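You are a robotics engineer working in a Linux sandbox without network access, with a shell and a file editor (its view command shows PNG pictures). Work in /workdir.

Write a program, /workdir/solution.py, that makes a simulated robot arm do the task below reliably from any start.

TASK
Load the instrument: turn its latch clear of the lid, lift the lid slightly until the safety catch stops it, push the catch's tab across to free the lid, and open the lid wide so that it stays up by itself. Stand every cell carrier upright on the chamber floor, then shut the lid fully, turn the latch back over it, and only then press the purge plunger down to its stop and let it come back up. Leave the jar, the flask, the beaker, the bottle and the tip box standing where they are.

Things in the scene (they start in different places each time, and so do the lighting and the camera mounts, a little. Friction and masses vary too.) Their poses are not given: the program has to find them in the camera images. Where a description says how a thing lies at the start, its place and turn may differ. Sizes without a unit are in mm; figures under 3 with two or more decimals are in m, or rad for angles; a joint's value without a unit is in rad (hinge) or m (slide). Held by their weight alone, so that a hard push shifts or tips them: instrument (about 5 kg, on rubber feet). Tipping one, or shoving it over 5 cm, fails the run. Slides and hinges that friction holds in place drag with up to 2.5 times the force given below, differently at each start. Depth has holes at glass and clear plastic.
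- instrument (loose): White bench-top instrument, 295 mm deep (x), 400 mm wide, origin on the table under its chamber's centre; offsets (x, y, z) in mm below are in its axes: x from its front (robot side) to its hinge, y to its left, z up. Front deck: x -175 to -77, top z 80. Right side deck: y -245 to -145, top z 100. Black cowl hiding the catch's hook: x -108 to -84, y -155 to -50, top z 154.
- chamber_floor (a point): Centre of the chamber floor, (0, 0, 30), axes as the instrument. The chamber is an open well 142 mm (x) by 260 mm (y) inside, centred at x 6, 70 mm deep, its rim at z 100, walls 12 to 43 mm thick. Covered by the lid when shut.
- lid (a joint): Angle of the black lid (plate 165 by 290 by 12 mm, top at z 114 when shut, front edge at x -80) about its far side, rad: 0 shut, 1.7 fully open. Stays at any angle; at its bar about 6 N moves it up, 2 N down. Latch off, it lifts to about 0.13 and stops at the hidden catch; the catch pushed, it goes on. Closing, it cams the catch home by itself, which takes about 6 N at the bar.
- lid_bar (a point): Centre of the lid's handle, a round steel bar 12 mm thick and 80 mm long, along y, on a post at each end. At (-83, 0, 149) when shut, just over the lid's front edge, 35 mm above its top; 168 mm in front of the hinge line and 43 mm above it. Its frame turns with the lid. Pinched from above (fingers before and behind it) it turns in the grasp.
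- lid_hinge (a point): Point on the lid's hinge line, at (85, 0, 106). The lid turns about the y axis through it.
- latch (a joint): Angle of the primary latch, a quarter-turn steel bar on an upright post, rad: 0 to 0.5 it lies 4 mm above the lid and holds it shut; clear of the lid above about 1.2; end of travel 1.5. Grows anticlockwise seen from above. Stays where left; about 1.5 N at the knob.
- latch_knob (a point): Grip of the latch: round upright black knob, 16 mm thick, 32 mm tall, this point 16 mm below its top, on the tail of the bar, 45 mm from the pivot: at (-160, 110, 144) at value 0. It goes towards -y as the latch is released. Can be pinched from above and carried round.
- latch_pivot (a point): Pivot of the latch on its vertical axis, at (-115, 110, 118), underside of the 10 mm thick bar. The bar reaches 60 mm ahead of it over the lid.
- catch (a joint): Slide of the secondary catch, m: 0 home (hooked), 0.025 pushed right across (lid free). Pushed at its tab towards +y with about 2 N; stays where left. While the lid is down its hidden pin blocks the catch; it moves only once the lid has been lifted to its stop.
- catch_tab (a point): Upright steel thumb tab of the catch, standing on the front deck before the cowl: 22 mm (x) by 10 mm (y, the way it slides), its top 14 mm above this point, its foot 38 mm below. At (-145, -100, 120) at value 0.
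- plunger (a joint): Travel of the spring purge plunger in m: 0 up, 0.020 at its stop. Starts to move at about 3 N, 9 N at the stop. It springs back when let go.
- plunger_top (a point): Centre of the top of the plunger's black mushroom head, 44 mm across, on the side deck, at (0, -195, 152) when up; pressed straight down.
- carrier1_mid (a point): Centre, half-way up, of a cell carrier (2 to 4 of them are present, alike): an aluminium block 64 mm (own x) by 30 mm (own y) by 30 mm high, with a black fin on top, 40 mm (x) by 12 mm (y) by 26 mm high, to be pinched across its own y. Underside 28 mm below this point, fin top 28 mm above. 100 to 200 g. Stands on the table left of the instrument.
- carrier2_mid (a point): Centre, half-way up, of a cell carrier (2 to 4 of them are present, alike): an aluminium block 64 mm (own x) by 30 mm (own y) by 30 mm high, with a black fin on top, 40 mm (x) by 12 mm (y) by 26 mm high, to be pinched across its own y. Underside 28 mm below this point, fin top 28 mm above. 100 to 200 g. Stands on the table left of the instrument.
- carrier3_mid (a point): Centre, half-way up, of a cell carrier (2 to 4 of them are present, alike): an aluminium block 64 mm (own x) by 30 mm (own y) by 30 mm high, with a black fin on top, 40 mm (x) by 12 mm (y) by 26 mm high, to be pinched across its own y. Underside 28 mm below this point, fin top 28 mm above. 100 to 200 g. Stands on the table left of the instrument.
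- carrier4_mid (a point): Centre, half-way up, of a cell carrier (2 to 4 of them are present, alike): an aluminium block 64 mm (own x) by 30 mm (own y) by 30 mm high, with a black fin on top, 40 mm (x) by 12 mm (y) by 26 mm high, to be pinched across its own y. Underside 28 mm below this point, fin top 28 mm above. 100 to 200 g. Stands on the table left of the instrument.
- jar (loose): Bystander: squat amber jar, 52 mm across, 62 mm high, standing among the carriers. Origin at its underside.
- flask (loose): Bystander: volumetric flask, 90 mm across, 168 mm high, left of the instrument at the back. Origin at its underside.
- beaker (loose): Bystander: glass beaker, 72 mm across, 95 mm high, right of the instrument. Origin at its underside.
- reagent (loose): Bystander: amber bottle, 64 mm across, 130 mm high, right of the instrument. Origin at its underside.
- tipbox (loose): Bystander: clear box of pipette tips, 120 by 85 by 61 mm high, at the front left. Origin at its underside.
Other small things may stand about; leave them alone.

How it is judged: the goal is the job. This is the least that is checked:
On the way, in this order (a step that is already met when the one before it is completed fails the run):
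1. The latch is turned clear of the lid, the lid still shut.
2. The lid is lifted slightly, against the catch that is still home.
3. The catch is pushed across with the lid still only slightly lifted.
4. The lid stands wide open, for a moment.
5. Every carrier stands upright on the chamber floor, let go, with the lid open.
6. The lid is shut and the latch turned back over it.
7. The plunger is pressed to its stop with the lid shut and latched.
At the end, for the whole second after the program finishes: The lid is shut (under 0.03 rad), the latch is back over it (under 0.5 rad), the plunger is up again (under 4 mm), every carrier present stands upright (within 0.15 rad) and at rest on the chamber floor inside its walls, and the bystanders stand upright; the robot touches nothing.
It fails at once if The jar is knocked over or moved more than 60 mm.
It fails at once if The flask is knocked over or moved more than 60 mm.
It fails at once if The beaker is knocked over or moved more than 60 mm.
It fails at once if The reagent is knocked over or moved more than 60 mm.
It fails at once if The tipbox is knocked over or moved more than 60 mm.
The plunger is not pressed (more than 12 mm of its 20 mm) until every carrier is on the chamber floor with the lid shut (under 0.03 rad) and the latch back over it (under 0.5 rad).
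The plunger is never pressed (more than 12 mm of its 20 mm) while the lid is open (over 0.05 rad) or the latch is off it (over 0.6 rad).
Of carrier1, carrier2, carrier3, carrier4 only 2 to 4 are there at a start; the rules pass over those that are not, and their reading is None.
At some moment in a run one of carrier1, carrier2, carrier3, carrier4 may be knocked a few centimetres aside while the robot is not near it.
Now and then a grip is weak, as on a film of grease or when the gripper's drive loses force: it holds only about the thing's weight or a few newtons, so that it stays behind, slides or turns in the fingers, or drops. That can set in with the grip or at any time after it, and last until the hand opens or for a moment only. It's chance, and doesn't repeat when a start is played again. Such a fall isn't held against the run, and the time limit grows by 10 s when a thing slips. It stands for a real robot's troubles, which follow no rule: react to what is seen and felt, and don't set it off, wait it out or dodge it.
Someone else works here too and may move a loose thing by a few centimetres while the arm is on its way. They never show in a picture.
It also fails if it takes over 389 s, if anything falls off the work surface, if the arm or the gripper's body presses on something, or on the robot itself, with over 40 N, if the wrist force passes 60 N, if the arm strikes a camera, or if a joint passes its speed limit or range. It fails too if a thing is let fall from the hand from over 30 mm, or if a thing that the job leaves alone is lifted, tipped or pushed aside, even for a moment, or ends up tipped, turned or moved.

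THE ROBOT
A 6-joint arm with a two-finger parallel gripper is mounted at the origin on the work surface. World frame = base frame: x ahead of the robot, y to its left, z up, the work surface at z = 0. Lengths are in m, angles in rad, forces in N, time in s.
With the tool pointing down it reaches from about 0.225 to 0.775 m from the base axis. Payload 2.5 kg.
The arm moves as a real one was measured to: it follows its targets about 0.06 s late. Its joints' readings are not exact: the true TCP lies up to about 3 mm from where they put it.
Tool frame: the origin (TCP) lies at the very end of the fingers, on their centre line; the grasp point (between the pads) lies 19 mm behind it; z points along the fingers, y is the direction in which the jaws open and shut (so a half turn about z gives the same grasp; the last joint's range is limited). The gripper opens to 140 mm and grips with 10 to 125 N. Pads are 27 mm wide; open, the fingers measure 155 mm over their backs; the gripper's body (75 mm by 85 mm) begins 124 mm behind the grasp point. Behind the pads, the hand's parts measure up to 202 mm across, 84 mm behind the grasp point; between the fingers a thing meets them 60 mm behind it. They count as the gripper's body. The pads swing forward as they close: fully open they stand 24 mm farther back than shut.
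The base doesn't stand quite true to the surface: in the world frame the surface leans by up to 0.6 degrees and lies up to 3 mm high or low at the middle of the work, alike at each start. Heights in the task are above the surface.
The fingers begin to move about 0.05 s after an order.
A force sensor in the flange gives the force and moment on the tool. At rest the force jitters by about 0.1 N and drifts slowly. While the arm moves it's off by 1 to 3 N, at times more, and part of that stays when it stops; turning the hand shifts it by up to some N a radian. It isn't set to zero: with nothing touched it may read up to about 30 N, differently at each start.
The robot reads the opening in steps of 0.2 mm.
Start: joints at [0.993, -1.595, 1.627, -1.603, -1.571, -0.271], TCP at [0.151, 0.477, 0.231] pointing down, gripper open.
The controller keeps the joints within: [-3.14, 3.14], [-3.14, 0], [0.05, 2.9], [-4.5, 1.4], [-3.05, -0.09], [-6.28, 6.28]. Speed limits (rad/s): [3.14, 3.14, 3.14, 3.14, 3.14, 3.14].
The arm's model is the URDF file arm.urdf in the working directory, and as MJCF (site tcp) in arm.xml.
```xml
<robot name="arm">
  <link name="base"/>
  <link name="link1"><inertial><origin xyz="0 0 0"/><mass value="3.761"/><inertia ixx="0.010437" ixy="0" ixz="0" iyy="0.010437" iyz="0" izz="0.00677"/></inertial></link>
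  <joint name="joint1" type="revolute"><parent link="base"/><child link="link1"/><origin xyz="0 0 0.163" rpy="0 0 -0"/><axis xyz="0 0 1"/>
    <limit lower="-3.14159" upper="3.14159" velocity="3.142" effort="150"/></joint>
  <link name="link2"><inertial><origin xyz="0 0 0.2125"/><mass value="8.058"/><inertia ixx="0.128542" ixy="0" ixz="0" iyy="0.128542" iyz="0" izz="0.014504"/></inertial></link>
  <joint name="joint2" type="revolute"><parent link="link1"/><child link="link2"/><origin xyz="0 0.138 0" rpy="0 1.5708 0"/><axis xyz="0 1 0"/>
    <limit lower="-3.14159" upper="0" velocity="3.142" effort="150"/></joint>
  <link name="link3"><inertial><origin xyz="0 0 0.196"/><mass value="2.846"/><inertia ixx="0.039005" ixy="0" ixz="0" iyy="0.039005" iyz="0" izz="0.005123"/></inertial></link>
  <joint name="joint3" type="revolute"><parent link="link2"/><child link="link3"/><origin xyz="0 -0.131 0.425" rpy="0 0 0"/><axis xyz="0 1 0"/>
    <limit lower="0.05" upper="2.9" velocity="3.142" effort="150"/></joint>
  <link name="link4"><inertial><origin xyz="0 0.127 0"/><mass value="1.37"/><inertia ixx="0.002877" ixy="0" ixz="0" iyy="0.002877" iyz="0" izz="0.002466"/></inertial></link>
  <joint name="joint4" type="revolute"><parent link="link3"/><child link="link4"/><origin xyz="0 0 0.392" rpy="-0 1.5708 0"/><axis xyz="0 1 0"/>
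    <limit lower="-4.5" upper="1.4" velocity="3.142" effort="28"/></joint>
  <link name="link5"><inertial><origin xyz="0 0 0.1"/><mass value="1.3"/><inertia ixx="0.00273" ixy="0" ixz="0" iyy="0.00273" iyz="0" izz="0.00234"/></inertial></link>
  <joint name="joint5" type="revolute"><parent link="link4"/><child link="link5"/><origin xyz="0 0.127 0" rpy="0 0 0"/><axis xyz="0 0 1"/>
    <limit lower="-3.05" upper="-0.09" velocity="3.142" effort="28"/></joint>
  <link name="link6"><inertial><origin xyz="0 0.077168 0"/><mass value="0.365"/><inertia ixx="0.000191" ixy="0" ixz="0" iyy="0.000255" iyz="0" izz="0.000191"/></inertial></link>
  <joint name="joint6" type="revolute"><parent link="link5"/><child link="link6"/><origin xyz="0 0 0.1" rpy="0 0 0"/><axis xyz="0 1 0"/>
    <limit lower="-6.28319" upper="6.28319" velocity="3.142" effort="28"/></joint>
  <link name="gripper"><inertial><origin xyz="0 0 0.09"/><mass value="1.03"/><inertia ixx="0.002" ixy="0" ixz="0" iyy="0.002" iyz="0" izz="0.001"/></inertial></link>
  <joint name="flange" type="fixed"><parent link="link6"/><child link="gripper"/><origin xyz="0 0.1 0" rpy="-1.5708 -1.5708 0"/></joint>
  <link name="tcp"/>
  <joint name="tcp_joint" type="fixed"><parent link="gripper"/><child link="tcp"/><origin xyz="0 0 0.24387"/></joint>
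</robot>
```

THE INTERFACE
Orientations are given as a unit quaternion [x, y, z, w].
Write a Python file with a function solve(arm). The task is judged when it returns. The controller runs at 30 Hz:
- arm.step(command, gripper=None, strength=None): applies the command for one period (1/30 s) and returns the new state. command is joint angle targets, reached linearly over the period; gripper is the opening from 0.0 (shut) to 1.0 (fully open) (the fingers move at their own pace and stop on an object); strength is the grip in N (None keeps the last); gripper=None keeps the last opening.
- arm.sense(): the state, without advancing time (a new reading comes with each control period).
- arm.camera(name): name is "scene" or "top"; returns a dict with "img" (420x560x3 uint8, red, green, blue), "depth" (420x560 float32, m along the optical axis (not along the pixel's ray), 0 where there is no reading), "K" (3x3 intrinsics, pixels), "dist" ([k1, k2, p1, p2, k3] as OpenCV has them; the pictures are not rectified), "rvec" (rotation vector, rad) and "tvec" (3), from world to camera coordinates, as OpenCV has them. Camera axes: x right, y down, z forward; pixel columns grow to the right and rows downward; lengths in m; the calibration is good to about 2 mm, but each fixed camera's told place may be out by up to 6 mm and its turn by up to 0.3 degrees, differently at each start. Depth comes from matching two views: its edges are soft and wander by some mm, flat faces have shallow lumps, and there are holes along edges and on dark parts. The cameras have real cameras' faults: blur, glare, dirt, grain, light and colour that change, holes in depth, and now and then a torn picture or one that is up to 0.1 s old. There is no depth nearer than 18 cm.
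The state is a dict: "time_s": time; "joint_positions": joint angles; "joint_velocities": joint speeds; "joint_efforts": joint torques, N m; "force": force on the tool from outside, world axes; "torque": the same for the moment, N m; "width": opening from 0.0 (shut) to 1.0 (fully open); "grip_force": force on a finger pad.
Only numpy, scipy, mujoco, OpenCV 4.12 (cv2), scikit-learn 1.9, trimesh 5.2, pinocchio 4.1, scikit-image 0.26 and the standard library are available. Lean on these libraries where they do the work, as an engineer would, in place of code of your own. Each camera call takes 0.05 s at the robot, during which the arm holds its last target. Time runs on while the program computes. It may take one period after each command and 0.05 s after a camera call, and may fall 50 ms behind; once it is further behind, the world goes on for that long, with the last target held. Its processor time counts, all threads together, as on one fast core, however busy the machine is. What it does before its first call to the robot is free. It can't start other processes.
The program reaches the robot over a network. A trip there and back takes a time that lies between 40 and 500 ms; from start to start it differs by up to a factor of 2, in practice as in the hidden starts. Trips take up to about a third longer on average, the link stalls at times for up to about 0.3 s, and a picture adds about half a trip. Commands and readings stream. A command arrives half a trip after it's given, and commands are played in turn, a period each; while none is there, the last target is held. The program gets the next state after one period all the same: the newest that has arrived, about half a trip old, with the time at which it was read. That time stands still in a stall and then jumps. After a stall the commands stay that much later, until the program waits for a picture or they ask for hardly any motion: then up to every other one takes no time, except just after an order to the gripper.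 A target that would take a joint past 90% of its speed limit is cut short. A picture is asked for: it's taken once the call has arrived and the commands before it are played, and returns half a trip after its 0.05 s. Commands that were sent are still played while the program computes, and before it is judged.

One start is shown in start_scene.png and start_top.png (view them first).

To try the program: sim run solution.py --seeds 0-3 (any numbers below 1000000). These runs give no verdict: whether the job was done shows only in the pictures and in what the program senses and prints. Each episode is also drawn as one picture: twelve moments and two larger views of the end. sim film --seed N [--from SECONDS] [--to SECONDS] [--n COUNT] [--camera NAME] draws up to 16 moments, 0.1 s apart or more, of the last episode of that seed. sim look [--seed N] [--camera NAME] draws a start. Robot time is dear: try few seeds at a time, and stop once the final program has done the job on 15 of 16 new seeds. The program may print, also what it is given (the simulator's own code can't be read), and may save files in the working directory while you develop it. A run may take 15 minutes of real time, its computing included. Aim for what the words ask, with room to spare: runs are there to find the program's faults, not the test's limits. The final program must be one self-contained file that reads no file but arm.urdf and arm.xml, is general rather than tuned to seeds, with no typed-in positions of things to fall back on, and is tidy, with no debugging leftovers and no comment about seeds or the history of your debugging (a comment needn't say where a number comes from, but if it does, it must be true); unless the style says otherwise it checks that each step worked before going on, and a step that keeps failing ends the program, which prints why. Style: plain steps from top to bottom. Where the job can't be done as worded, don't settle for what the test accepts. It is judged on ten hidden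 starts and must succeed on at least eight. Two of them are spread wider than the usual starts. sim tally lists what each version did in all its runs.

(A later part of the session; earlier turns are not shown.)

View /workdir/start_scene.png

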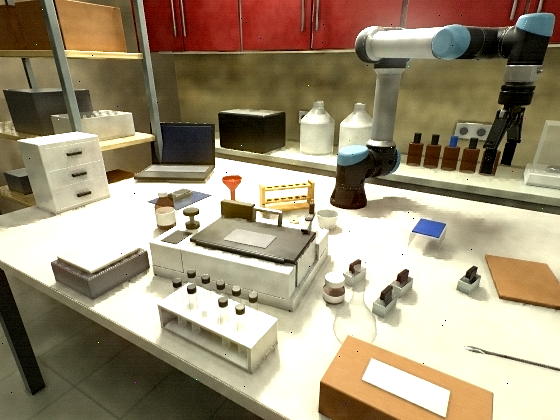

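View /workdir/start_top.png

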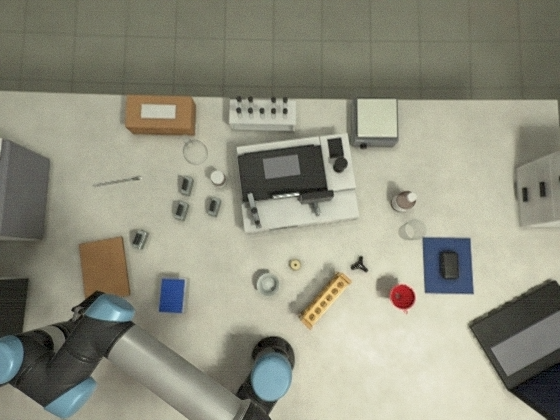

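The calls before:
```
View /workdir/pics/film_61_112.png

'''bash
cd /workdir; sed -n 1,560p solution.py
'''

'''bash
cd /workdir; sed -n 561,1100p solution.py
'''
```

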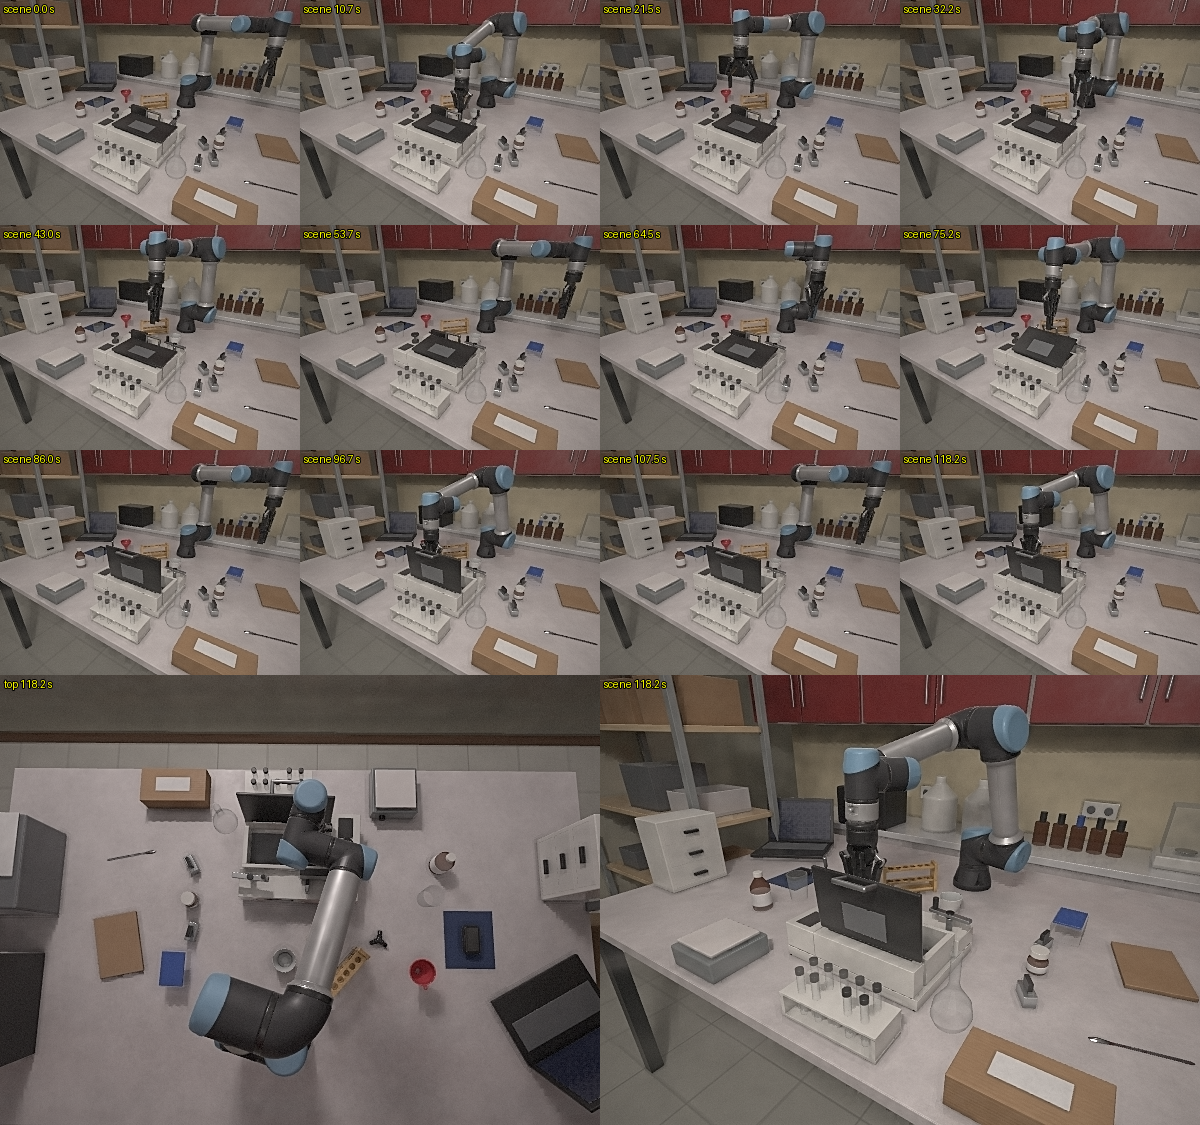

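```text
"""Load the instrument: unlatch and open the lid, stand the carriers inside, shut, latch, purge.

Lengths are in mm, angles in rad, forces in N. Unless a name says "world", poses are in the
instrument's frame, which the cameras find and a few light touches then make exact.
"""
from copy import copy
from itertools import product
from types import SimpleNamespace

import cv2
import mujoco
import numpy as np
from scipy import ndimage
from scipy.optimize import least_squares
from scipy.spatial import cKDTree
from scipy.spatial.transform import Rotation
from skimage.morphology import disk

RATE = 30               # commands a second
FULL_GAP = 140
REACH = 800
TRAVEL_Z = 230          # fingertips at this height clear everything but the open lid
CLEAR_MATCH, FAIR_MATCH, POOR_MATCH = 4.5, 6.5, 7.5     # mean depth errors of a fitted carrier
UP = np.array([0.0, 0.0, 1.0])

HINGE = np.array([85.0, 0, 106])
BAR = np.array([-83.0, 0, 149])
PIVOT = np.array([-115.0, 110, 0])
KNOB = np.array([-160.0, 110, 144])
PLUNGER = np.array([0.0, -195, 152])
DECK_Z, FLOOR_Z, RIM_Z = 80, 30, 100
LID_STOP, LID_OPEN, LATCH_END, CATCH_END, PLUNGER_END = 0.13, 1.7, 1.5, 25, 20


class Setback(Exception):
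    """An action went wrong; its step may look again and retry."""


class GiveUp(Exception):
    """A step cannot be done; the program ends."""


# ---------------------------------------------------------------- geometry

def rot(axis, angle):
    return cv2.Rodrigues(np.eye(3)["xyz".index(axis)] * float(angle))[0]


def pose(R=np.eye(3), p=(0, 0, 0)):
    T = np.eye(4)
    T[:3, :3], T[:3, 3] = R, p
    return T


def planar(x, y, yaw):
    return pose(rot("z", yaw), (x, y, 0))


def about(point, R):
    return pose(R, point - R @ point)


def apply(T, points):
    return np.asarray(points) @ T[:3, :3].T + T[:3, 3]


def at_height(T, z):
    return pose(T[:3, :3], (T[0, 3], T[1, 3], z))


def shifted(T, offset):
    return pose(p=offset) @ T


def downward(point, heading):
    """Tool pointing down at a point, its jaws opening along the heading."""
    return pose(rot("z", heading) @ [[0, 1, 0], [1, 0, 0], [0, 0, -1]], point)


def half_turned(T):
    return T @ pose(rot("z", np.pi))


def line(start, end):
    """The straight path(0..1) between two poses, its length and its turn."""
    turn = Rotation.from_matrix(end[:3, :3] @ start[:3, :3].T).as_rotvec()
    way = (end - start)[:3, 3]

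    def path(u):
        return pose(cv2.Rodrigues(u * turn)[0] @ start[:3, :3], start[:3, 3] + u * way)

    return path, np.linalg.norm(way), np.linalg.norm(turn)


# Shapes are lists of boxes: (pose, [low corner, high corner]).

def boxes(T, *spans):
    return [(T, np.reshape(span, (3, 2)).T.astype(float)) for span in spans]


def body_shape(T=np.eye(4)):
    return boxes(T, (-175, 120, -245, 155, 0, 30), (-175, -77, -245, 155, 30, 80),
                 (-77, 120, -245, -130, 30, 100), (-77, 120, 130, 145, 30, 100),
                 (-77, -65, -130, 130, 30, 100), (77, 120, -130, 130, 30, 100),
                 (-108, -84, -155, -50, 80, 154))


def lid_shape(angle, T=np.eye(4)):
    return boxes(T @ about(HINGE, rot("y", angle)),
                 (-80, 85, -145, 145, 102, 114), (-89, -77, -44, 44, 143, 155))


def latch_shape(angle):
    return boxes(about(PIVOT, rot("z", angle)), (-168, -55, 101, 119, 118, 128),
                 (-167, -153, 103, 117, 128, 160), (-125, -105, 100, 120, 80, 118))


def tab_shape(slide):
    return boxes(pose(p=(0, slide, 0)), (-156, -134, -105, -95, 80, 134))


def plunger_shape(travel):
    return boxes(pose(p=(0, 0, -travel)), (-20, 20, -215, -175, 138, 152))


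def carrier_shape(T):
    """A carrier's origin is the centre of its block; its z runs towards the fin."""
    return boxes(T, (-32, 32, -15, 15, -15, 15), (-20, 20, -6, 6, 15, 41))


def jar_shape(x, y):
    return [box for yaw in (0, np.pi / 3, -np.pi / 3)
            for box in boxes(planar(x, y, yaw), (-22, 22, -13, 13, 0, 62))]


def hand_shape(T, gap):
    """Fingers, knuckles, body and wrist, with the jaws anywhere up to the gap."""
    h = gap / 2
    return boxes(T, (-14, 14, -h - 8, h + 8, -35, 0), (-14, 14, -h - 13, h + 13, -68, -35),
                 (-19, 19, -h - 33, h + 33, -110, -68),
                 (-19, 19, -max(h + 33, 58), max(h + 33, 58), -143, -110),
                 (-38, 38, -max(h + 28, 64), max(h + 28, 64), -244, -143),
                 (-65, 65, -65, 65, -410, -244))


def corners(shape):
    return np.vstack([apply(T, list(product(*span.T))) for T, span in shape])


def surface(shape, spacing=6):
    """Points spread over the faces of a shape."""
    points = []
    for T, span in shape:
        grid = np.meshgrid(*[np.linspace(a, b, int((b - a) / spacing) + 2) for a, b in span.T])
        grid = np.reshape(grid, (3, -1)).T
        points.append(apply(T, grid[(grid == span[:, None]).any(axis=(0, 2))]))
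    return np.vstack(points)


def distances(shape, points):
    """Signed distance of each point from a shape."""
    nearest = np.full(len(points), np.inf)
    for T, span in shape:
        out = abs((points - T[:3, 3]) @ T[:3, :3] - span.mean(0)) - (span[1] - span[0]) / 2
        d = np.linalg.norm(np.maximum(out, 0), axis=1) + np.minimum(out.max(1), 0)
        nearest = np.minimum(nearest, d)
    return nearest


def clearance(shape, obstacles, enough):
    """Distance of a shape from the points of a k-d tree, capped at what is enough."""
    for T, span in shape:
        reach = np.linalg.norm(span[1] - span[0]) / 2 + max(enough, 0)
        near = obstacles.query_ball_point(apply(T, span.mean(0)), reach)
        if near:
            enough = min(enough, distances([(T, span)], obstacles.data[near]).min())
    return enough


def in_chamber(p):
    return (abs(p[..., 0] - 6) < 71) & (abs(p[..., 1]) < 130)


def on_instrument(p, margin=0):
    return (abs(p[..., 0] + 27.5) < 147.5 + margin) & (abs(p[..., 1] + 45) < 200 + margin)


def ground_under(p):
    if in_chamber(p):
        return FLOOR_Z
    if on_instrument(p):
        return DECK_Z if p[0] < -77 else RIM_Z
    return 0


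# ---------------------------------------------------------------- seeing

def fit(residuals, start, steps):
    """Robust least squares; wide difference steps smooth over the pixel grid."""
    steps = np.array(steps, float)

    def jacobian(x):
        return np.transpose([(residuals(x + d) - residuals(x - d)) / (2 * d.sum())
                             for d in np.diag(steps)])

    return least_squares(residuals, np.array(start, float), jacobian, x_scale=steps,
                         loss="cauchy", f_scale=8, max_nfev=12, ftol=1e-3).x


class Camera:
    """A depth camera, and the depth it would see if a given shape stood on the bench."""

    def __init__(self, arm, name):
        self.arm, self.name = arm, name
        shot = self.shoot(4)
        self.K, self.dist = shot["K"], shot["dist"]
        self.T = np.linalg.inv(pose(cv2.Rodrigues(shot["rvec"])[0], shot["tvec"] * 1000))
        rows, cols = self.depth.shape
        pixels = np.dstack(np.meshgrid(np.arange(cols), np.arange(rows))).astype(np.float32)
        xy = cv2.undistortPoints(pixels.reshape(-1, 1, 2), self.K, self.dist)
        self.rays = np.dstack([xy.reshape(rows, cols, 2), np.ones((rows, cols), np.float32)])

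    def shoot(self, count):
        """Keep the median depth of some pictures, NaN where most have a hole."""
        shots = [self.arm.camera(self.name) for _ in range(count)]
        depths = np.sort([np.where(s["depth"] > 0, s["depth"], np.inf) for s in shots], axis=0)
        valid = np.isfinite(depths).sum(0, keepdims=True)
        middle = np.concatenate([np.maximum(valid - 1, 0) // 2, valid // 2])
        median = np.take_along_axis(depths, middle, 0).mean(0)
        self.depth = np.where(2 * valid[0] >= count, 1000 * median, np.nan)
        return shots[-1]

    def points(self, window=np.s_[:, :]):
        return apply(self.T, self.rays[window] * self.depth[window][..., None])

    def window(self, points, pad=4):
        """The part of the picture that holds the points."""
        seen = apply(np.linalg.inv(self.T), points)
        uv = cv2.projectPoints(seen, np.zeros(3), np.zeros(3), self.K, self.dist)[0][:, 0]
        size = np.array(self.depth.shape[::-1])
        low = np.clip(uv.min(0) - pad, 0, size - 2).astype(int)
        high = np.clip(uv.max(0) + pad + 1, low + 2, size).astype(int)
        return np.s_[low[1]:high[1], low[0]:high[0]]

    def without(self, window, mask):
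        """A copy that has holes at the masked pixels of a window."""
        other = copy(self)
        other.depth = self.depth.copy()
        other.depth[window][mask] = np.nan
        return other

    def renderer(self, window, fixed=(), fine=1):
        """A function from a shape to its softened depth among the fixed shapes on the bench."""
        size = self.depth[window].shape
        rays = cv2.resize(self.rays[window], None, fx=fine, fy=fine).reshape(-1, 3).T.copy()

        def trace(shape, depth):
            for T, span in shape:
                local = np.linalg.inv(T) @ self.T
                slope = 1 / (local[:3, :3].astype(np.float32) @ rays + 1e-12)
                a, b = (span - local[:3, 3]).astype(np.float32)[:, :, None] * slope
                enter, leave = np.minimum(a, b).max(0), np.maximum(a, b).min(0)
                depth = np.where(enter < leave, np.minimum(depth, enter), depth)
            return depth

        bench = -self.T[2, 3] / np.minimum(self.T[2, :3] @ rays, -1e-3)
        behind = trace(fixed, bench.astype(np.float32))

        def render(shape):
            depth = cv2.GaussianBlur(trace(shape, behind).reshape(fine * size[0], -1), None, fine)
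            return cv2.resize(depth, size[::-1], interpolation=cv2.INTER_AREA)

        return render


def misfit(cameras, region, fixed=(), fine=1, pad=4):
    """A function from a shape to measured minus expected depth, around the region's points."""
    views = []
    for camera in cameras:
        window = camera.window(region, pad)
        valid = np.isfinite(camera.depth[window])
        views.append((camera.renderer(window, fixed, fine), valid, camera.depth[window][valid]))
    return lambda shape: np.concatenate(
        [depth - render(shape)[valid] for render, valid, depth in views])


def cost(residuals):
    return np.log1p((residuals / 8) ** 2).sum()


def find_bench(camera):
    """The bench plane as the camera has it in the world."""
    p = camera.points(np.s_[::2, ::2]).reshape(-1, 3)
    p = p[(abs(p[:, 2]) < 25) & (p[:, 0] > 0) & (np.hypot(p[:, 0], p[:, 1]) < 850)]
    A, keep = np.c_[p[:, :2], np.ones(len(p))], np.ones(len(p), bool)
    for tolerance in (10, 6, 4, 4):
        plane = np.linalg.lstsq(A[keep], p[keep, 2], rcond=None)[0]
        keep = abs(p[:, 2] - A @ plane) < tolerance
    return pose(rot("x", plane[1]) @ rot("y", -plane[0]), (0, 0, plane[2]))


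def find_footprint(camera):
    """Rough pose of the instrument: the patch at lid height with the size of lid and side deck."""
    p = camera.points()
    raised = (p[..., 2] > 89) & (p[..., 2] < 135) & (np.hypot(p[..., 0], p[..., 1]) < 1000)
    labels, count = ndimage.label(ndimage.binary_opening(raised, np.ones((13, 13))))
    outlines = [cv2.minAreaRect(p[labels == i + 1][:, :2].astype(np.float32))
                for i in range(count)]
    errors = [abs(np.sort(size) - (200, 390)).sum() for _, size, _ in outlines]
    if not errors or min(errors) > 120:
        raise GiveUp("the instrument is not to be seen")
    (x, y), _, degrees = outlines[np.argmin(errors)]
    return planar(x, y, np.radians((degrees + 45) % 90 - 45)) @ planar(-20, 50, 0)


def find_instrument(camera, lid):
    """Pose of the instrument, which stands near the origin of the camera's frame."""
    error = misfit([camera], corners(body_shape() + lid_shape(lid)) * 1.05)

    def residuals(x):
        return error(body_shape(planar(*x)) + lid_shape(lid, planar(*x)))

    return planar(*fit(residuals, (0, 0, 0), (2, 2, 0.01)))


def find_joint(cameras, shape, end, fixed, fine=2):
    """Value of a joint between 0 and its end: a coarse search, then a fit."""
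    values = np.linspace(0, end, 16)
    error = misfit(cameras, np.vstack([corners(shape(v)) for v in values]), fixed, fine)
    best = min(values, key=lambda v: cost(error(shape(v))))
    return fit(lambda x: error(shape(x[0])), [best], [end / 60])[0]


# The ways a carrier can rest: its turn, the height of its block's centre, the yaws that differ.
RESTS = {"upright": (np.eye(3), 15, np.pi),
         "leaning": (rot("x", 0.9), 21, 2 * np.pi),
         "on its side": (rot("x", np.pi / 2), 15, 2 * np.pi),
         "on its end": (rot("y", np.pi / 2), 32, 2 * np.pi),
         "upside down": (rot("x", np.pi), 41, np.pi)}


def resting(rest, x, y, yaw, ground):
    R, height, _ = RESTS[rest]
    return pose(rot("z", yaw) @ R, (x, y, ground + height))


def thing_shape(kind, x, ground):
    """A carrier resting in one of its ways, or the jar, which might pass for one."""
    return jar_shape(*x[:2]) if kind == "jar" else carrier_shape(resting(kind, *x, ground))


class Patch:
    """A raised patch in the top view, to be explained by carriers and the jar."""

    def __init__(self, top, side, points, fixed):
        self.fixed, self.points, self.outline = fixed, points, cKDTree(points[:, :2])
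        self.centre = points.mean(0)
        self.ground = ground_under(self.centre)
        self.cameras = [self.alone(camera) for camera in ([top] if self.ground else [top, side])]
        self.top = self.cameras[0]
        self.window = top.window(points, pad=14)
        self.stamps = {}

    def alone(self, camera):
        """The camera's view with the neighbours blanked out."""
        window = camera.window(self.points, pad=30)
        p = np.nan_to_num(camera.points(window))
        apart = self.outline.query(p[..., :2], distance_upper_bound=20)[0] > 10
        return camera.without(window, apart & (p[..., 2] > self.ground + 8))

    def stamp(self, kind, yaw):
        """How far a thing raises the depth around the pixel that shows its middle."""
        if (kind, yaw) not in self.stamps:
            window = self.top.window([(*self.centre[:2], self.ground + 25)], pad=17)
            slab = boxes(np.eye(4), (-900, 900, -900, 900, -1, self.ground))
            render = self.top.renderer(window, slab)
            shape = thing_shape(kind, (*self.centre[:2], yaw), self.ground)
            self.stamps[kind, yaw] = render([]) - render(shape)
        return self.stamps[kind, yaw]

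    def rise(self, others):
        bare = self.top.renderer(self.window, self.fixed + others)([])
        return (bare - self.top.depth[self.window]).astype(np.float32)

    def best_thing(self, kinds, others):
        """Slide every kind at every yaw over the patch, then fit the best few properly."""
        rise = self.rise(others)
        valid = np.isfinite(rise).astype(np.float32)
        rise = np.clip(np.nan_to_num(rise), -20, 70)
        rays = self.top.rays[self.window] @ self.top.T[:3, :3].T
        spots = self.top.T[:3, 3] + rays * (self.ground + 25 - self.top.T[2, 3]) / rays[..., 2:]
        near = self.outline.query(spots[..., :2])[0] < 6
        guesses = []
        for kind in kinds:
            for yaw in np.arange(0, RESTS[kind][2] if kind in RESTS else 0.1, np.pi / 12):
                stamp = self.stamp(kind, yaw)
                gain = 2 * cv2.filter2D(rise, -1, stamp) - cv2.filter2D(valid, -1, stamp ** 2)
                best = np.unravel_index(np.argmax(np.where(near, gain, -np.inf)), gain.shape)
                guesses.append((-gain[best], kind, (*spots[best][:2], yaw)))
        guesses.sort()
        picks = []
        for _, kind, x in guesses:
            if len(picks) < 3 and all(k != kind or np.cos(x[2] - y[2]) < 0.7 for k, y in picks):
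                picks.append((kind, x))
        region = np.vstack([corners(thing_shape(kind, x, self.ground)) for kind, x in picks])
        error = misfit(self.cameras, region, self.fixed + others)
        things = []
        for kind, x in picks:
            x = fit(lambda x: error(thing_shape(kind, x, self.ground)), x, (3, 3, 0.12))
            things.append(SimpleNamespace(rest=kind, x=x, ground=self.ground,
                                          shape=thing_shape(kind, x, self.ground)))
        return min(things, key=lambda thing: cost(error(thing.shape)))

    def cost(self, things):
        error = misfit(self.cameras, self.points, self.fixed, pad=12)
        return cost(error([box for t in things for box in t.shape])) * (1 + 0.15 * len(things))

    def explain(self, kinds):
        """Add things while some of the patch is left over. Each gets its mean depth error."""
        def shapes(but=None):
            return [box for thing in things if thing is not but for box in thing.shape]

        things = []
        for _ in range(3):
            things.append(self.best_thing(kinds, shapes()))
            if len(things) > 1:
                for _, i in product(range(2), range(len(things))):
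                    things[i] = self.best_thing(kinds, shapes(but=things[i]))
            if (distances(shapes(), self.points) > 9).sum() < 30:
                break
        for thing in things:
            error = misfit([self.top], corners(thing.shape), self.fixed + shapes(but=thing))
            x = fit(lambda x: error(thing_shape(thing.rest, x, self.ground)), thing.x, (2, 2, 0.1))
            left = error(thing_shape(thing.rest, x, self.ground))
            left = left[abs(left - error([])) > 0.3]
            thing.off = np.minimum(abs(left), 25).mean() if len(left) > 60 else np.inf
        return things


def find_carriers(top, side, fixed, base, expected):
    """Carriers in the arm's reach that are left of the instrument, on it or in it, best first.

    Fallen ones are looked for when fewer than expected are clearly seen to stand.
    """
    window = top.window(corners(boxes(np.eye(4), (-520, 320, -250, 800, 0, 100))))
    p = top.points(window)
    rise = top.renderer(window, fixed)([]) - top.depth[window]
    # Tops too broad for a carrier, like the tip box's, are left out.
    broad = ndimage.binary_dilation(ndimage.binary_opening(rise > 40, disk(9)), disk(4))
    top = top.without(window, broad)
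    raised = (rise > 14) & ((p[..., 1] > 40) | on_instrument(p)) & (p[..., 2] < 170) & ~broad
    labels, count = ndimage.label(ndimage.binary_opening(raised, np.ones((4, 4))))
    patches = [Patch(top, side, points, fixed)
               for points in (p[labels == i + 1] for i in range(count))
               if 50 < len(points) < 600 and 200 < np.hypot(*(points.mean(0) - base)[:2]) < REACH]
    patches = [patch for patch in patches if patch.centre[2] - patch.ground < 64]
    found = [patch.explain(["upright", "jar"]) for patch in patches]

    def doubt(things):
        return max(t.off for t in things)

    for i in sorted(range(len(found)), key=lambda i: doubt(found[i])):
        clear = [t for things in found if doubt(things) < CLEAR_MATCH for t in things]
        if sum(t.rest != "jar" for t in clear) >= expected:
            break
        if doubt(found[i]) >= CLEAR_MATCH or any(t.rest == "jar" for t in found[i]):
            found[i] = min(found[i], patches[i].explain([*RESTS, "jar"]), key=patches[i].cost)
    carriers = [t for things in found for t in things if t.rest != "jar" and t.off < POOR_MATCH]
    for c in carriers:
        c.T = resting(c.rest, *c.x, c.ground)
        c.loaded = c.rest == "upright" and c.ground == FLOOR_Z
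    return sorted(carriers, key=lambda c: c.off)


def find_clutter(top, carriers):
    """Points on the other things on the bench. A big hole in the depth counts as the flask."""
    window = top.window(corners(boxes(np.eye(4), (-550, 300, -100, 850, 0, 0))))
    p, render = top.points(window), top.renderer(window)
    shapes = [box for c in carriers for box in carrier_shape(c.T)]
    blur = ndimage.binary_dilation(render([]) - render(shapes) > 1) & (p[..., 2] < 45)
    p = p[(p[..., 2] > 10) & (p[..., 2] < 200) & ~on_instrument(p, 10) & ~blur]
    p = p[distances(shapes, p) > 9]
    radius = ndimage.distance_transform_edt(np.isnan(top.depth[window]))
    labels, count = ndimage.label(radius > 8)
    glass = []
    for pixel in ndimage.maximum_position(radius, labels, range(1, count + 1)):
        ray = top.T[:3, :3] @ top.rays[window][pixel]
        x, y, _ = top.T[:3, 3] + ray * (45 - top.T[2, 3]) / ray[2]
        for z, r in zip(range(15, 180, 12), (40, 46, 48, 48, 44, 36, 26) + (18,) * 7):
            turn = np.linspace(0, 2 * np.pi, 40)
            glass.append(np.c_[x + r * np.cos(turn), y + r * np.sin(turn), np.full(40, z)])
    return np.vstack([p] + glass)


# ---------------------------------------------------------------- moving

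class Robot:
    """Tool motion in the instrument's frame, watched through the wrist's force sensor."""

    def __init__(self, arm, frame):
        self.arm, self.frame = arm, frame
        self.model = mujoco.MjModel.from_xml_path("arm.xml")
        self.data = mujoco.MjData(self.model)
        self.state = arm.sense()
        self.q = np.array(self.state["joint_positions"])
        self.q_start = self.q.copy()
        self.free_gap = FULL_GAP    # the opening last ordered, pinches apart
        self.tares = []
        self.tare_with(self.state["force"])

    def world_pose(self, q):
        self.data.qpos[:] = q
        mujoco.mj_kinematics(self.model, self.data)
        return pose(self.data.site_xmat[0].reshape(3, 3), 1000 * self.data.site_xpos[0])

    def joints_for(self, T):
        """Joint angles for a tool pose, near the present ones; None if it is out of reach."""
        goal, q, J = self.frame @ T, self.q.copy(), np.zeros((6, 6))
        low, high = self.model.jnt_range.T
        for _ in range(40):
            now = self.world_pose(q)
            error = np.r_[(goal - now)[:3, 3] / 1000,
                          cv2.Rodrigues(goal[:3, :3] @ now[:3, :3].T)[0].ravel()]
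            if abs(error).max() < 1e-5:
                return q
            mujoco.mj_comPos(self.model, self.data)
            mujoco.mj_jacSite(self.model, self.data, J[:3], J[3:], 0)
            change = np.linalg.solve(J.T @ J + 1e-6 * np.eye(6), J.T @ error)
            q = np.clip(q + change / max(1, abs(change).max() / 0.4), low + 0.08, high - 0.08)
        return None

    def target(self):
        return np.linalg.inv(self.frame) @ self.world_pose(self.q)

    def position(self):
        """Where the newest reading puts the fingertips."""
        return (np.linalg.inv(self.frame) @ self.world_pose(self.state["joint_positions"]))[:3, 3]

    def force(self):
        turn = self.world_pose(self.state["joint_positions"])[:3, :3]
        return (self.state["force"] - self.zero - turn @ self.turning_zero) @ self.frame[:3, :3]

    def gap(self):
        return self.state["width"] * FULL_GAP

    def start_pose(self):
        return np.linalg.inv(self.frame) @ self.world_pose(self.q_start)

    def needs_half_turn(self, T):
        """Whether the same grasp half a turn round needs less turning from the start."""
        return self.start_pose()[:3, 1] @ T[:3, 1] < 0

    def ticks(self, seconds):
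        """Hold the target for a time, as the robot's own clock tells it, period by period."""
        self.state = self.arm.step(self.q)
        end = self.state["time_s"] + seconds
        while self.state["time_s"] < end:
            yield
            self.state = self.arm.step(self.q)
```

```text
    def settle(self):
        for _ in self.ticks(0.7):
            if abs(self.state["joint_positions"] - self.q).max() < 3e-4:
                break

    def tare(self):
        self.settle()
        self.tare_with(np.mean([self.state["force"] for _ in self.ticks(0.15)], axis=0))

    def tare_with(self, reading):
        """Zero the sensor. Part of its offset turns with the hand; the tares so far tell which."""
        turn = self.world_pose(self.state["joint_positions"])[:3, :3]
        self.tares.append((turn, reading))
        turns, readings = (np.concatenate(np.diff(part, axis=0, prepend=[part[0]]))
                           for part in zip(*self.tares))
        self.turning_zero = np.linalg.solve(turns.T @ turns + 0.03 * np.eye(3), turns.T @ readings)
        self.zero = reading - turn @ self.turning_zero

    def set_gap(self, gap, strength=None):
        self.free_gap = gap
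        self.state = self.arm.step(self.q, gap / FULL_GAP, strength)

    def open_to(self, gap):
        self.set_gap(gap)
        for _ in self.ticks(1.5):
            if abs(self.gap() - gap) < 1:
                break

    def pinch(self, strength):
        """Close the jaws until they stop, and return the gap."""
        before = self.gap()
        self.state = self.arm.step(self.q, 0.0, strength)
        gap, since = before, self.state["time_s"]
        for _ in self.ticks(2):
            if abs(self.gap() - gap) > 0.5:
                gap, since = self.gap(), self.state["time_s"]
            elif gap < before - 1 and self.state["time_s"] > since + 0.25:
                break
        return self.gap()

    def send(self, T):
        """Command a nearby tool pose, over more than one period if a joint has far to go."""
        q = self.joints_for(T)
        if q is None:
            raise Setback("a pose is out of reach")
        periods = int(abs(q - self.q).max() * RATE / 2) + 1
        for self.q in np.linspace(self.q, q, periods + 1)[1:]:
            self.state = self.arm.step(self.q)

    def relax(self):
        """Stop pressing: command the place where the arm is."""
        self.send(pose(self.target()[:3, :3], self.position()))

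    def follow(self, path, seconds, limit=25, holding=0):
        """Ease along path(0..1). Stop at too much force, or if a held thickness is lost."""
        for t in np.linspace(0, 1, int(max(seconds, 0.3) * RATE) + 1)[1:]:
            self.send(path(t * t * (3 - 2 * t)))
            if np.linalg.norm(self.force()) > limit:
                force = self.force().round()
                self.relax()
                raise Setback(f"the hand met a force of {force} N")
            if self.gap() < holding / 2 - 1:
                raise Setback("the grip was lost")

    def move(self, T, speed=300, **watch):
        path, length, turn = line(self.target(), T)
        if length > 0.05 or turn > 1e-3:
            self.follow(path, max(length / speed, length ** 0.5 / 16, turn / 1.1), **watch)

    def creep(self, path, length, until, lead=1.3):
        """Feel along path(0..1) until the force against the motion is reached; say if it was.

        The target never leads the newest reading by more than the lead, which bounds the
        force however late that reading is.
        """
        u, pressed, moved = 0, 0, self.state["time_s"]
        while self.state["time_s"] < moved + 1.0:
            ahead = path(u + 0.1 / length)[:3, 3] - path(u)[:3, 3]
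            ahead /= np.linalg.norm(ahead)
            pressed = pressed + 1 if -self.force() @ ahead > until else 0
            if pressed == 3:
                return True
            spare = lead - (path(u)[:3, 3] - self.position()) @ ahead
            if spare > 0.03 and u < 1 and not pressed:
                u, moved = min(1, u + min(spare, lead / 6) / length), self.state["time_s"]
            self.send(path(u))
        return u < 1

    def feel(self, offset, until, lead=1.3):
        path, length, _ = line(self.target(), shifted(self.target(), offset))
        return self.creep(path, length, until, lead)

    def centre(self, thickness):
        """Pinch a fixed part lightly and give way along the jaws; return where its middle is."""
        self.pinch(10)
        T, calm = self.target(), 0
        axis = T[:3, 1]
        for _ in range(5 * RATE):
            push = self.force() @ axis
            spare = max(0, self.gap() - thickness - 1) / 2
            middle = self.position() + axis * (push / 20 + spare * np.clip(push / 15, -1, 1))
            T = shifted(T, 0.4 * (middle - T[:3, 3]))
            self.send(T)
            calm = calm + 1 if abs(push) < 5 else 0
            if calm > 15 and abs(self.gap() - thickness) < 4:
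                return self.position()
        raise Setback(f"a part {thickness} mm thick was not felt (gap {self.gap():.1f} mm)")

    def travel(self, T):
        """Go up, across and down to a pose."""
        z = max(TRAVEL_Z, T[2, 3], self.target()[2, 3])
        self.move(at_height(self.target(), z), limit=45)
        self.move(at_height(T, z), speed=380, limit=45)
        self.move(T, limit=45)

    def park(self):
        """Go back to the start, where the arm hides nothing from the cameras."""
        self.travel(at_height(self.start_pose(), TRAVEL_Z))
        wound, T = self.q_start[5] - self.q[5], self.target()
        if abs(wound) > 1:
            self.follow(lambda u: T @ pose(rot("z", u * wound)), abs(wound) / 1.3)
        self.tare()


# ---------------------------------------------------------------- the work place

class Bench:
    """The robot, the cameras, and what they last saw."""

    def __init__(self, arm):
        self.top, self.side = self.cameras = Camera(arm, "top"), Camera(arm, "scene")
        planes = [find_bench(camera) for camera in self.cameras]
        for camera, plane in zip(self.cameras, planes):
            camera.T = np.linalg.inv(plane) @ camera.T
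        rough, frames = find_footprint(self.top), []
        for camera, plane in zip(self.cameras, planes):
            camera.T = np.linalg.inv(rough) @ camera.T
            exact = find_instrument(camera, 0)
            camera.T = np.linalg.inv(exact) @ camera.T
            frames.append(plane @ rough @ exact)
        frames = np.array(frames)
        self.robot = Robot(arm, pose(Rotation.from_matrix(frames[:, :3, :3]).mean().as_matrix(),
                                     frames[:, :3, 3].mean(0)))
        self.carrier_count = 0
        self.lid, self.lid_drag = 0, 10
        self.felt = set()       # what has been confirmed by touch
        self.measure()

    def instrument_shift(self, camera):
        """How the instrument has moved from the frame's origin, or None if it has not."""
        shift, box = find_instrument(camera, self.lid), corners(body_shape())
        return shift if np.linalg.norm(apply(shift, box) - box, axis=1).max() > 6 else None

    def measure(self):
        for _ in range(3):
            self.lid = find_joint(self.cameras, lid_shape, LID_OPEN, body_shape(), fine=1)
            shift = self.instrument_shift(self.top)
            if shift is None:
                break
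            print(f"  the instrument has moved by {shift[:2, 3].round()} mm")
            self.robot.frame = self.robot.frame @ shift
            for camera in self.cameras:
                camera.T = np.linalg.inv(shift) @ camera.T
        fixed = body_shape() + lid_shape(self.lid)
        self.latch = find_joint([self.top], latch_shape, LATCH_END, fixed)
        self.catch = find_joint([self.top], tab_shape, CATCH_END, fixed)
        self.plunger = find_joint([self.top], plunger_shape, PLUNGER_END, fixed)
        self.instrument = (fixed + latch_shape(self.latch) + tab_shape(self.catch)
                           + plunger_shape(self.plunger))
        self.carriers = []
        if "frame" not in self.felt or self.carrier_count < 2 or self.lid > 1.3:
            base = np.linalg.inv(self.robot.frame)[:3, 3]
            found = find_carriers(self.top, self.side, self.instrument, base,
                                  self.carrier_count if self.lid > 1.3 else 0)
            # While the lid is shut none can have fallen, so a fair match is a carrier too.
            worst = CLEAR_MATCH if self.lid > 1.3 else FAIR_MATCH
            sure = sum(c.rest == "upright" and c.off < worst for c in found)
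            self.carrier_count = min(4, max(self.carrier_count, sure))
            self.carriers = found[:self.carrier_count]

    def look(self):
        self.robot.park()
        self.top.shoot(3)
        self.side.shoot(2)
        self.measure()

    def loaded(self):
        return sum(c.loaded for c in self.carriers)

    def report(self):
        text = (f"lid {self.lid:.3f}, latch {self.latch:.2f}, catch {self.catch:.0f} mm, "
                f"plunger {self.plunger:.0f} mm")
        for c in self.carriers:
            text += f"; carrier {c.rest} at {c.T[:3, 3].round()}"
        return text

    def reach(self, T, gap, back=45):
        """Bring the open jaws to a pose at the instrument, checking on the way that it stands."""
        robot = self.robot
        robot.set_gap(gap, 10)
        robot.travel(T @ pose(p=(0, 0, -back)))
        self.side.shoot(1)
        if self.instrument_shift(self.side) is not None:
            raise Setback("the instrument was moved")
        robot.tare()
        robot.move(T, speed=50, limit=10)

    def leave(self, gap, back=45):
        """Let go and draw the fingers straight back."""
        self.robot.open_to(gap)
        self.robot.move(self.robot.target() @ pose(p=(0, 0, -back)), speed=80, limit=45)

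    def disturbed(self, point):
        """Compare the side view around a point with the last look: (changed, well seen)."""
        window = self.side.window(corners(boxes(pose(p=point), (-60, 60, -60, 60, -20, 50))))
        before, depth = self.side.points(window), self.side.depth[window]
        self.side.shoot(2)
        now = self.side.points(window)

        def near(p, radius):
            return (np.linalg.norm((p - point)[..., :2], axis=2) < radius) & (p[..., 2] > 8)

        below_hand = now[..., 2] < point[2] + 70
        changed = (abs(self.side.depth[window] - depth) > 12) & below_hand
        changed = ndimage.binary_opening(changed & (near(before, 45) | near(now, 55)),
                                         np.ones((3, 3)))
        return changed.sum() > 20, (near(before, 36) & near(now, 36)).sum() > 120


# ---------------------------------------------------------------- actions at the instrument

def handy(robot, T):
    return half_turned(T) if robot.needs_half_turn(T) else T


def touch_up_frame(bench):
    """Correct the cameras' frame by touch: z on the front deck, x at the bar, y at the cowl."""
    robot = bench.robot

    def correct(axis, felt, known):
        if abs(felt - known) > 15:
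            raise Setback("touch and sight disagree")
        robot.frame = robot.frame @ pose(p=np.eye(3)[axis] * (felt - known))
        print(f"  {'xyz'[axis]} corrected by {felt - known:.1f} mm")

    bench.reach(handy(robot, downward((-140, 10, DECK_Z + 13), np.pi / 2)), 0, back=80)
    robot.tare()
    if not robot.feel((0, 0, -28), until=5):
        raise Setback("the front deck was not felt")
    correct(2, robot.position()[2], DECK_Z)
    robot.relax()
    bench.leave(0, back=100)

    bench.reach(handy(robot, downward(BAR - 15 * UP, 0)), 50)
    robot.tare()
    correct(0, robot.centre(12)[0], BAR[0])
    bench.leave(32)

    bench.reach(handy(robot, downward((-112, -102.5, 122), np.pi / 2)), 135)
    robot.tare()
    correct(1, robot.centre(105)[1], -102.5)
    bench.leave(125)
    bench.felt.add("frame")


def turn_latch(bench, goal):
    """Take the knob between the jaws, with a little play, and carry it round the pivot."""
    robot, start = bench.robot, np.clip(bench.latch, 0, LATCH_END)
    T = downward(KNOB - 7 * UP, np.pi / 2)
    if robot.needs_half_turn(about(PIVOT, rot("z", LATCH_END / 2)) @ T):
        T = half_turned(T)

    def at(angle):
        return about(PIVOT, rot("z", angle)) @ T

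    bench.reach(at(start), 38)
    robot.open_to(18)
    robot.follow(lambda u: at(start + u * (goal - start)), 2 * abs(goal - start), limit=22)
    robot.settle()
    bench.leave(32)


def on_bar(robot, angle):
    """The hand on the lid's bar. It leans back as the lid opens, to keep within reach."""
    T = handy(robot, downward(BAR, 0))
    bar = apply(about(HINGE, rot("y", angle)), BAR)
    return pose(rot("y", -0.2 * angle) @ T[:3, :3], bar) @ pose(p=(0, 0, 17))


def take_bar(bench, strength):
    angle = np.clip(bench.lid, 0, LID_OPEN)
    bench.reach(on_bar(bench.robot, angle), 34)
    if not 8 < bench.robot.pinch(strength) < 18:
        raise Setback("the bar is not in the grip")
    return angle


def swing_lid(robot, start, goal):
    """Carry the bar round the hinge, giving way to any force along the radius."""
    offset = (robot.target() - on_bar(robot, start))[:3, 3]

    def path(u):
        angle = start + u * (goal - start)
        outward = rot("y", angle) @ (BAR - HINGE) / np.linalg.norm(BAR - HINGE)
        offset[:] += outward * (robot.force() @ outward) * 0.17 / RATE
        return shifted(on_bar(robot, angle), offset)

    robot.follow(path, 0.8 + 3.5 * abs(goal - start), limit=42, holding=12)


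def creep_lid(robot, start, goal, until):
    """Move the lid slowly until a force is met; the lead is what the arm yields at that force."""
    offset = (robot.target() - on_bar(robot, start))[:3, 3]
    length = abs(goal - start) * np.linalg.norm(BAR - HINGE)
    return robot.creep(lambda u: shifted(on_bar(robot, start + u * (goal - start)), offset),
                       length, until, lead=0.8 + until / 11)


def lift_lid_to_stop(bench):
    robot = bench.robot
    angle = take_bar(bench, 30)
    if angle < 0.095:
        swing_lid(robot, angle, 0.105)
        angle = 0.105
        bench.lid_drag = np.clip(-robot.force()[2], bench.lid_drag, 18)
    if creep_lid(robot, angle, LID_STOP + 0.06, until=bench.lid_drag + 6):
        bench.felt.add("lid stop")
    robot.relax()
    bench.leave(32)


def push_catch(bench):
    """Push the tab across with the side of the shut fingers."""
    robot = bench.robot
    if "lid stop" not in bench.felt:
        lift_lid_to_stop(bench)
    bench.felt -= {"lid stop", "catch end"}
    home = -105 - 7.5
    bench.reach(handy(robot, downward((-148, home - 9, 112), np.pi / 2)), 0, back=60)
    stopped = robot.feel((0, 9 + CATCH_END + 8, 0), until=10, lead=3.5)
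    slide = robot.position()[1] - home
    robot.move(shifted(robot.target(), (0, -10, 0)), speed=40, limit=45)
    bench.leave(0, back=60)
    if not stopped or slide < CATCH_END - 3:
        raise Setback(f"the catch's end was not felt (fingers at {slide:.0f} mm)")
    bench.felt.add("catch end")


def open_lid(bench):
    robot = bench.robot
    angle = take_bar(bench, 25)
    if angle < LID_STOP + 0.03:
        if creep_lid(robot, angle, LID_STOP + 0.05, until=bench.lid_drag + 9):
            robot.relax()
            raise Setback("the catch still holds the lid")
        angle = LID_STOP + 0.05
    swing_lid(robot, angle, LID_OPEN - 0.03)
    robot.settle()
    bench.lid = LID_OPEN - 0.03
    bench.leave(30)


def shut_lid(bench):
    robot = bench.robot
    angle = take_bar(bench, 30)
    if angle > LID_STOP + 0.03:
        swing_lid(robot, angle, LID_STOP + 0.03)
        angle = LID_STOP + 0.03
    creep_lid(robot, angle, -0.05, until=24)
    robot.relax()
    bench.leave(32)


def press_plunger(bench):
    robot = bench.robot
    bench.reach(handy(robot, downward(PLUNGER + 6 * UP, np.pi / 2)), 0)
    robot.tare()
    robot.move(shifted(robot.target(), -PLUNGER_END * UP), speed=15)    # 6 mm short of the stop
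    stopped = robot.feel((0, 0, -12), until=15, lead=2.2)
    travel = PLUNGER[2] - robot.position()[2]
    robot.move(at_height(robot.target(), PLUNGER[2] + 10), speed=25, limit=50)
    if not stopped or travel < PLUNGER_END - 3:
        raise Setback(f"the plunger's stop was not felt (travel {travel:.1f} mm)")
    print(f"  the plunger stopped after {travel:.1f} mm")
    bench.felt.add("plunger stop")


# ---------------------------------------------------------------- carriers

def fin_grips():
    """Grips of an upright carrier, in its own frame, the plainest first."""
    def tool(heading, lean, aside=0):
        tip = (0, aside, 20.5 + 13.5 * abs(np.sin(lean)))
        return downward(tip, heading) @ pose(rot("y", lean))

    for lean, gap in product((0, 0.25, -0.25, 0.45, -0.45), (36, 26)):
        yield SimpleNamespace(T=tool(np.pi / 2, lean), gap=gap, thickness=12, release=26,
                              strength=20)
    # Close beside something, the fin is taken by its ends instead.
    for lean, aside in product((0, 0.25, -0.25), (0, 8, -8)):
        yield SimpleNamespace(T=tool(0, lean, aside), gap=58, thickness=40, release=52,
                              strength=20)


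def fallen_grips(carrier, leans, righting):
    """Grips of a fallen carrier. Those for righting it lean towards its fin."""
    up, (x, y, z) = carrier.T[2, :3], np.eye(3)
    # Each hold: the jaws' axis, the thickness between them, where the fingertips go.
    if carrier.rest == "on its end":
        holds = [(y, 30, 0 * z), (z, 56, 13 * z), (y, 12, 30 * z)]
    elif carrier.rest == "on its side":
        holds = [(x, 64, 0 * z), (x, 40, 30 * z - 6 * up)]
        holds += [(z, 56, 13 * z + aside * x - 6 * up) for aside in (0, 12, -12)]
    else:
        holds = [(x, 64, 0 * z)]
    for (axis, thickness, tip), lean, play in product(holds[:1 if righting else None], leans,
                                                      (24, 14)):
        jaws = axis if np.cross(up, z) @ axis > -0.5 else -axis
        forward = -Rotation.from_rotvec(lean * jaws).apply(up)
        T = pose(np.c_[np.cross(jaws, forward), jaws, forward], tip + forward * thickness / 20)
        yield SimpleNamespace(T=T, gap=thickness + play, thickness=thickness,
                              release=thickness + 14, strength=40)


def chamber_places(carrier):
    """Places on the floor, the far side first so that no carrier passes over another."""
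    turns = sorted((0, np.pi), key=lambda yaw: -np.cos(yaw - carrier.x[2]))
    for yaws, xs in ((turns, (6,)), (turns + [np.pi / 2, -np.pi / 2], (-15, 6, 27))):
        for y, x, yaw in product([*range(-75, 101, 5), -85, -95], xs, yaws):
            yield resting("upright", x, y, yaw, FLOOR_Z)


def bench_places(carrier, rest):
    """Places on the bench left of the instrument, the nearest first."""
    spots = sorted(product(range(-260, 21, 40), range(240, 441, 40)),
                   key=lambda s: np.linalg.norm(s - carrier.x[:2]))
    for (x, y), yaw in product(spots, np.arange(8) * np.pi / 4):
        yield resting(rest, x, y, yaw, 0)


def plan_transfer(bench, carrier, clutter, margin):
    """A grip and a place that keep a margin from the obstacles, and those obstacles; or None."""
    robot = bench.robot
    others = [box for c in bench.carriers if c is not carrier for box in carrier_shape(c.T)]
    walls = surface(bench.instrument)
    walls = walls[walls[:, 2] > FLOOR_Z + 3]
    obstacles = cKDTree(np.vstack([clutter, walls] + [surface([box]) for box in others]))

    def hand_fits(T, gap):
        return (clearance(hand_shape(T, gap), obstacles, margin) >= margin
                and robot.joints_for(handy(robot, T)) is not None
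                and robot.joints_for(handy(robot, at_height(T, TRAVEL_Z))) is not None)

    def leaves_room(place):
        grip = next(fallen_grips(SimpleNamespace(T=place, rest=carrier.rest), [np.pi / 4], True))
        return hand_fits(place @ grip.T, grip.gap + 10)

    if carrier.rest == "upright":
        options = [(fin_grips(), lambda: chamber_places(carrier), 10, None)]
    else:
        fallen_by = np.arccos(max(carrier.T[2, 2], 0))
        next_rest = "on its side" if carrier.rest == "upside down" else "upright"
        options = [(fallen_grips(carrier, (fallen_by / 2, max(0, fallen_by - 0.95)), True),
                    lambda: bench_places(carrier, next_rest), 22, None),
                   (fallen_grips(carrier, (0, 0.2, -0.2), False),
                    lambda: bench_places(carrier, carrier.rest), 22, leaves_room)]
    for grips, places, room, suitable in options:
        for grip in grips:
            if not hand_fits(carrier.T @ grip.T, grip.gap):
                continue
            for place in places():
                if (clearance(carrier_shape(place), obstacles, room + margin) >= room + margin
                        and hand_fits(place @ grip.T, grip.release)
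                        and (suitable is None or suitable(place))):
                    return grip, place, obstacles
    return None


def under_latch(carrier, latch):
    """Whether the carrier would meet the end of the open latch if lifted straight up."""
    lifted = [box for z in range(60, 150, 15) for box in carrier_shape(at_height(carrier.T, z))]
    return not carrier.ground and distances(lifted, surface(latch_shape(latch))).min() < 5


def carry_route(grip, pick, drop, obstacles):
    """Poses from above the pick to above the drop: low if that is free, over the left wall."""
    ends = pick[:3, 3], drop[:3, 3]
    heading = np.arctan2(drop[1, 1], drop[0, 1])
    if in_chamber(ends[0]) != in_chamber(ends[1]):
        outside = ends[0] if in_chamber(ends[1]) else ends[1]
        between = downward((0, np.clip(outside[1], 200, 230), 0), heading)
    else:
        between = downward((ends[0] + ends[1]) / 2, heading)
    for z in (110, 165, TRAVEL_Z):
        route = [at_height(T, z) for T in (pick, between, drop)]
        way = [line(a, b)[0](u) for a, b in zip(route, route[1:]) for u in np.linspace(0, 1, 15)]
        swept = [box for T in way for box in hand_shape(T, grip.thickness)
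                 + boxes(pose(p=T[:3, 3]), (-36, 36, -36, 36, -57, 0))]
        if clearance(swept, obstacles, 4) >= 4:
            break
    return route


def move_a_carrier(bench):
    """Bring one carrier on: into the chamber if it stands, back on its feet if it has fallen."""
    robot = bench.robot
    waiting = [c for c in bench.carriers if not c.loaded]
    if not waiting:
        raise Setback("a carrier is not to be seen")
    clutter = find_clutter(bench.top, bench.carriers)
    waiting.sort(key=lambda c: (-c.ground, c.rest != "upright", np.linalg.norm(c.x[:2])))
    for margin, carrier in product((7, 3, 0, -3), waiting):
        plan = plan_transfer(bench, carrier, clutter, margin)
        if plan:
            break
    else:
        raise Setback("there is no room to grip a carrier")
    grip, place, obstacles = plan
    pick, drop = handy(robot, carrier.T @ grip.T), place @ grip.T
    if not np.allclose(pick, carrier.T @ grip.T):
        drop = half_turned(drop)

    robot.set_gap(grip.gap, grip.strength)
    robot.travel(at_height(pick, 190 if carrier.ground else 110))
    changed, well_seen = (False, False) if carrier.ground else bench.disturbed(carrier.T[:3, 3])
    if changed:
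        raise Setback("something was moved while the arm was on its way")
    robot.tare()
    robot.move(at_height(pick, carrier.ground + 70), speed=80, limit=8)
    if well_seen and margin > 3:
        robot.move(pick, speed=25, limit=6)
    elif robot.feel(pick[:3, 3] - robot.target()[:3, 3], until=5, lead=1.8):
        robot.relax()
        raise Setback("the fingers landed on something")
    robot.settle()
    if abs(robot.pinch(grip.strength) - grip.thickness) > 4:
        raise Setback("the carrier is not in the grip")

    try:
        if under_latch(carrier, bench.latch):
```

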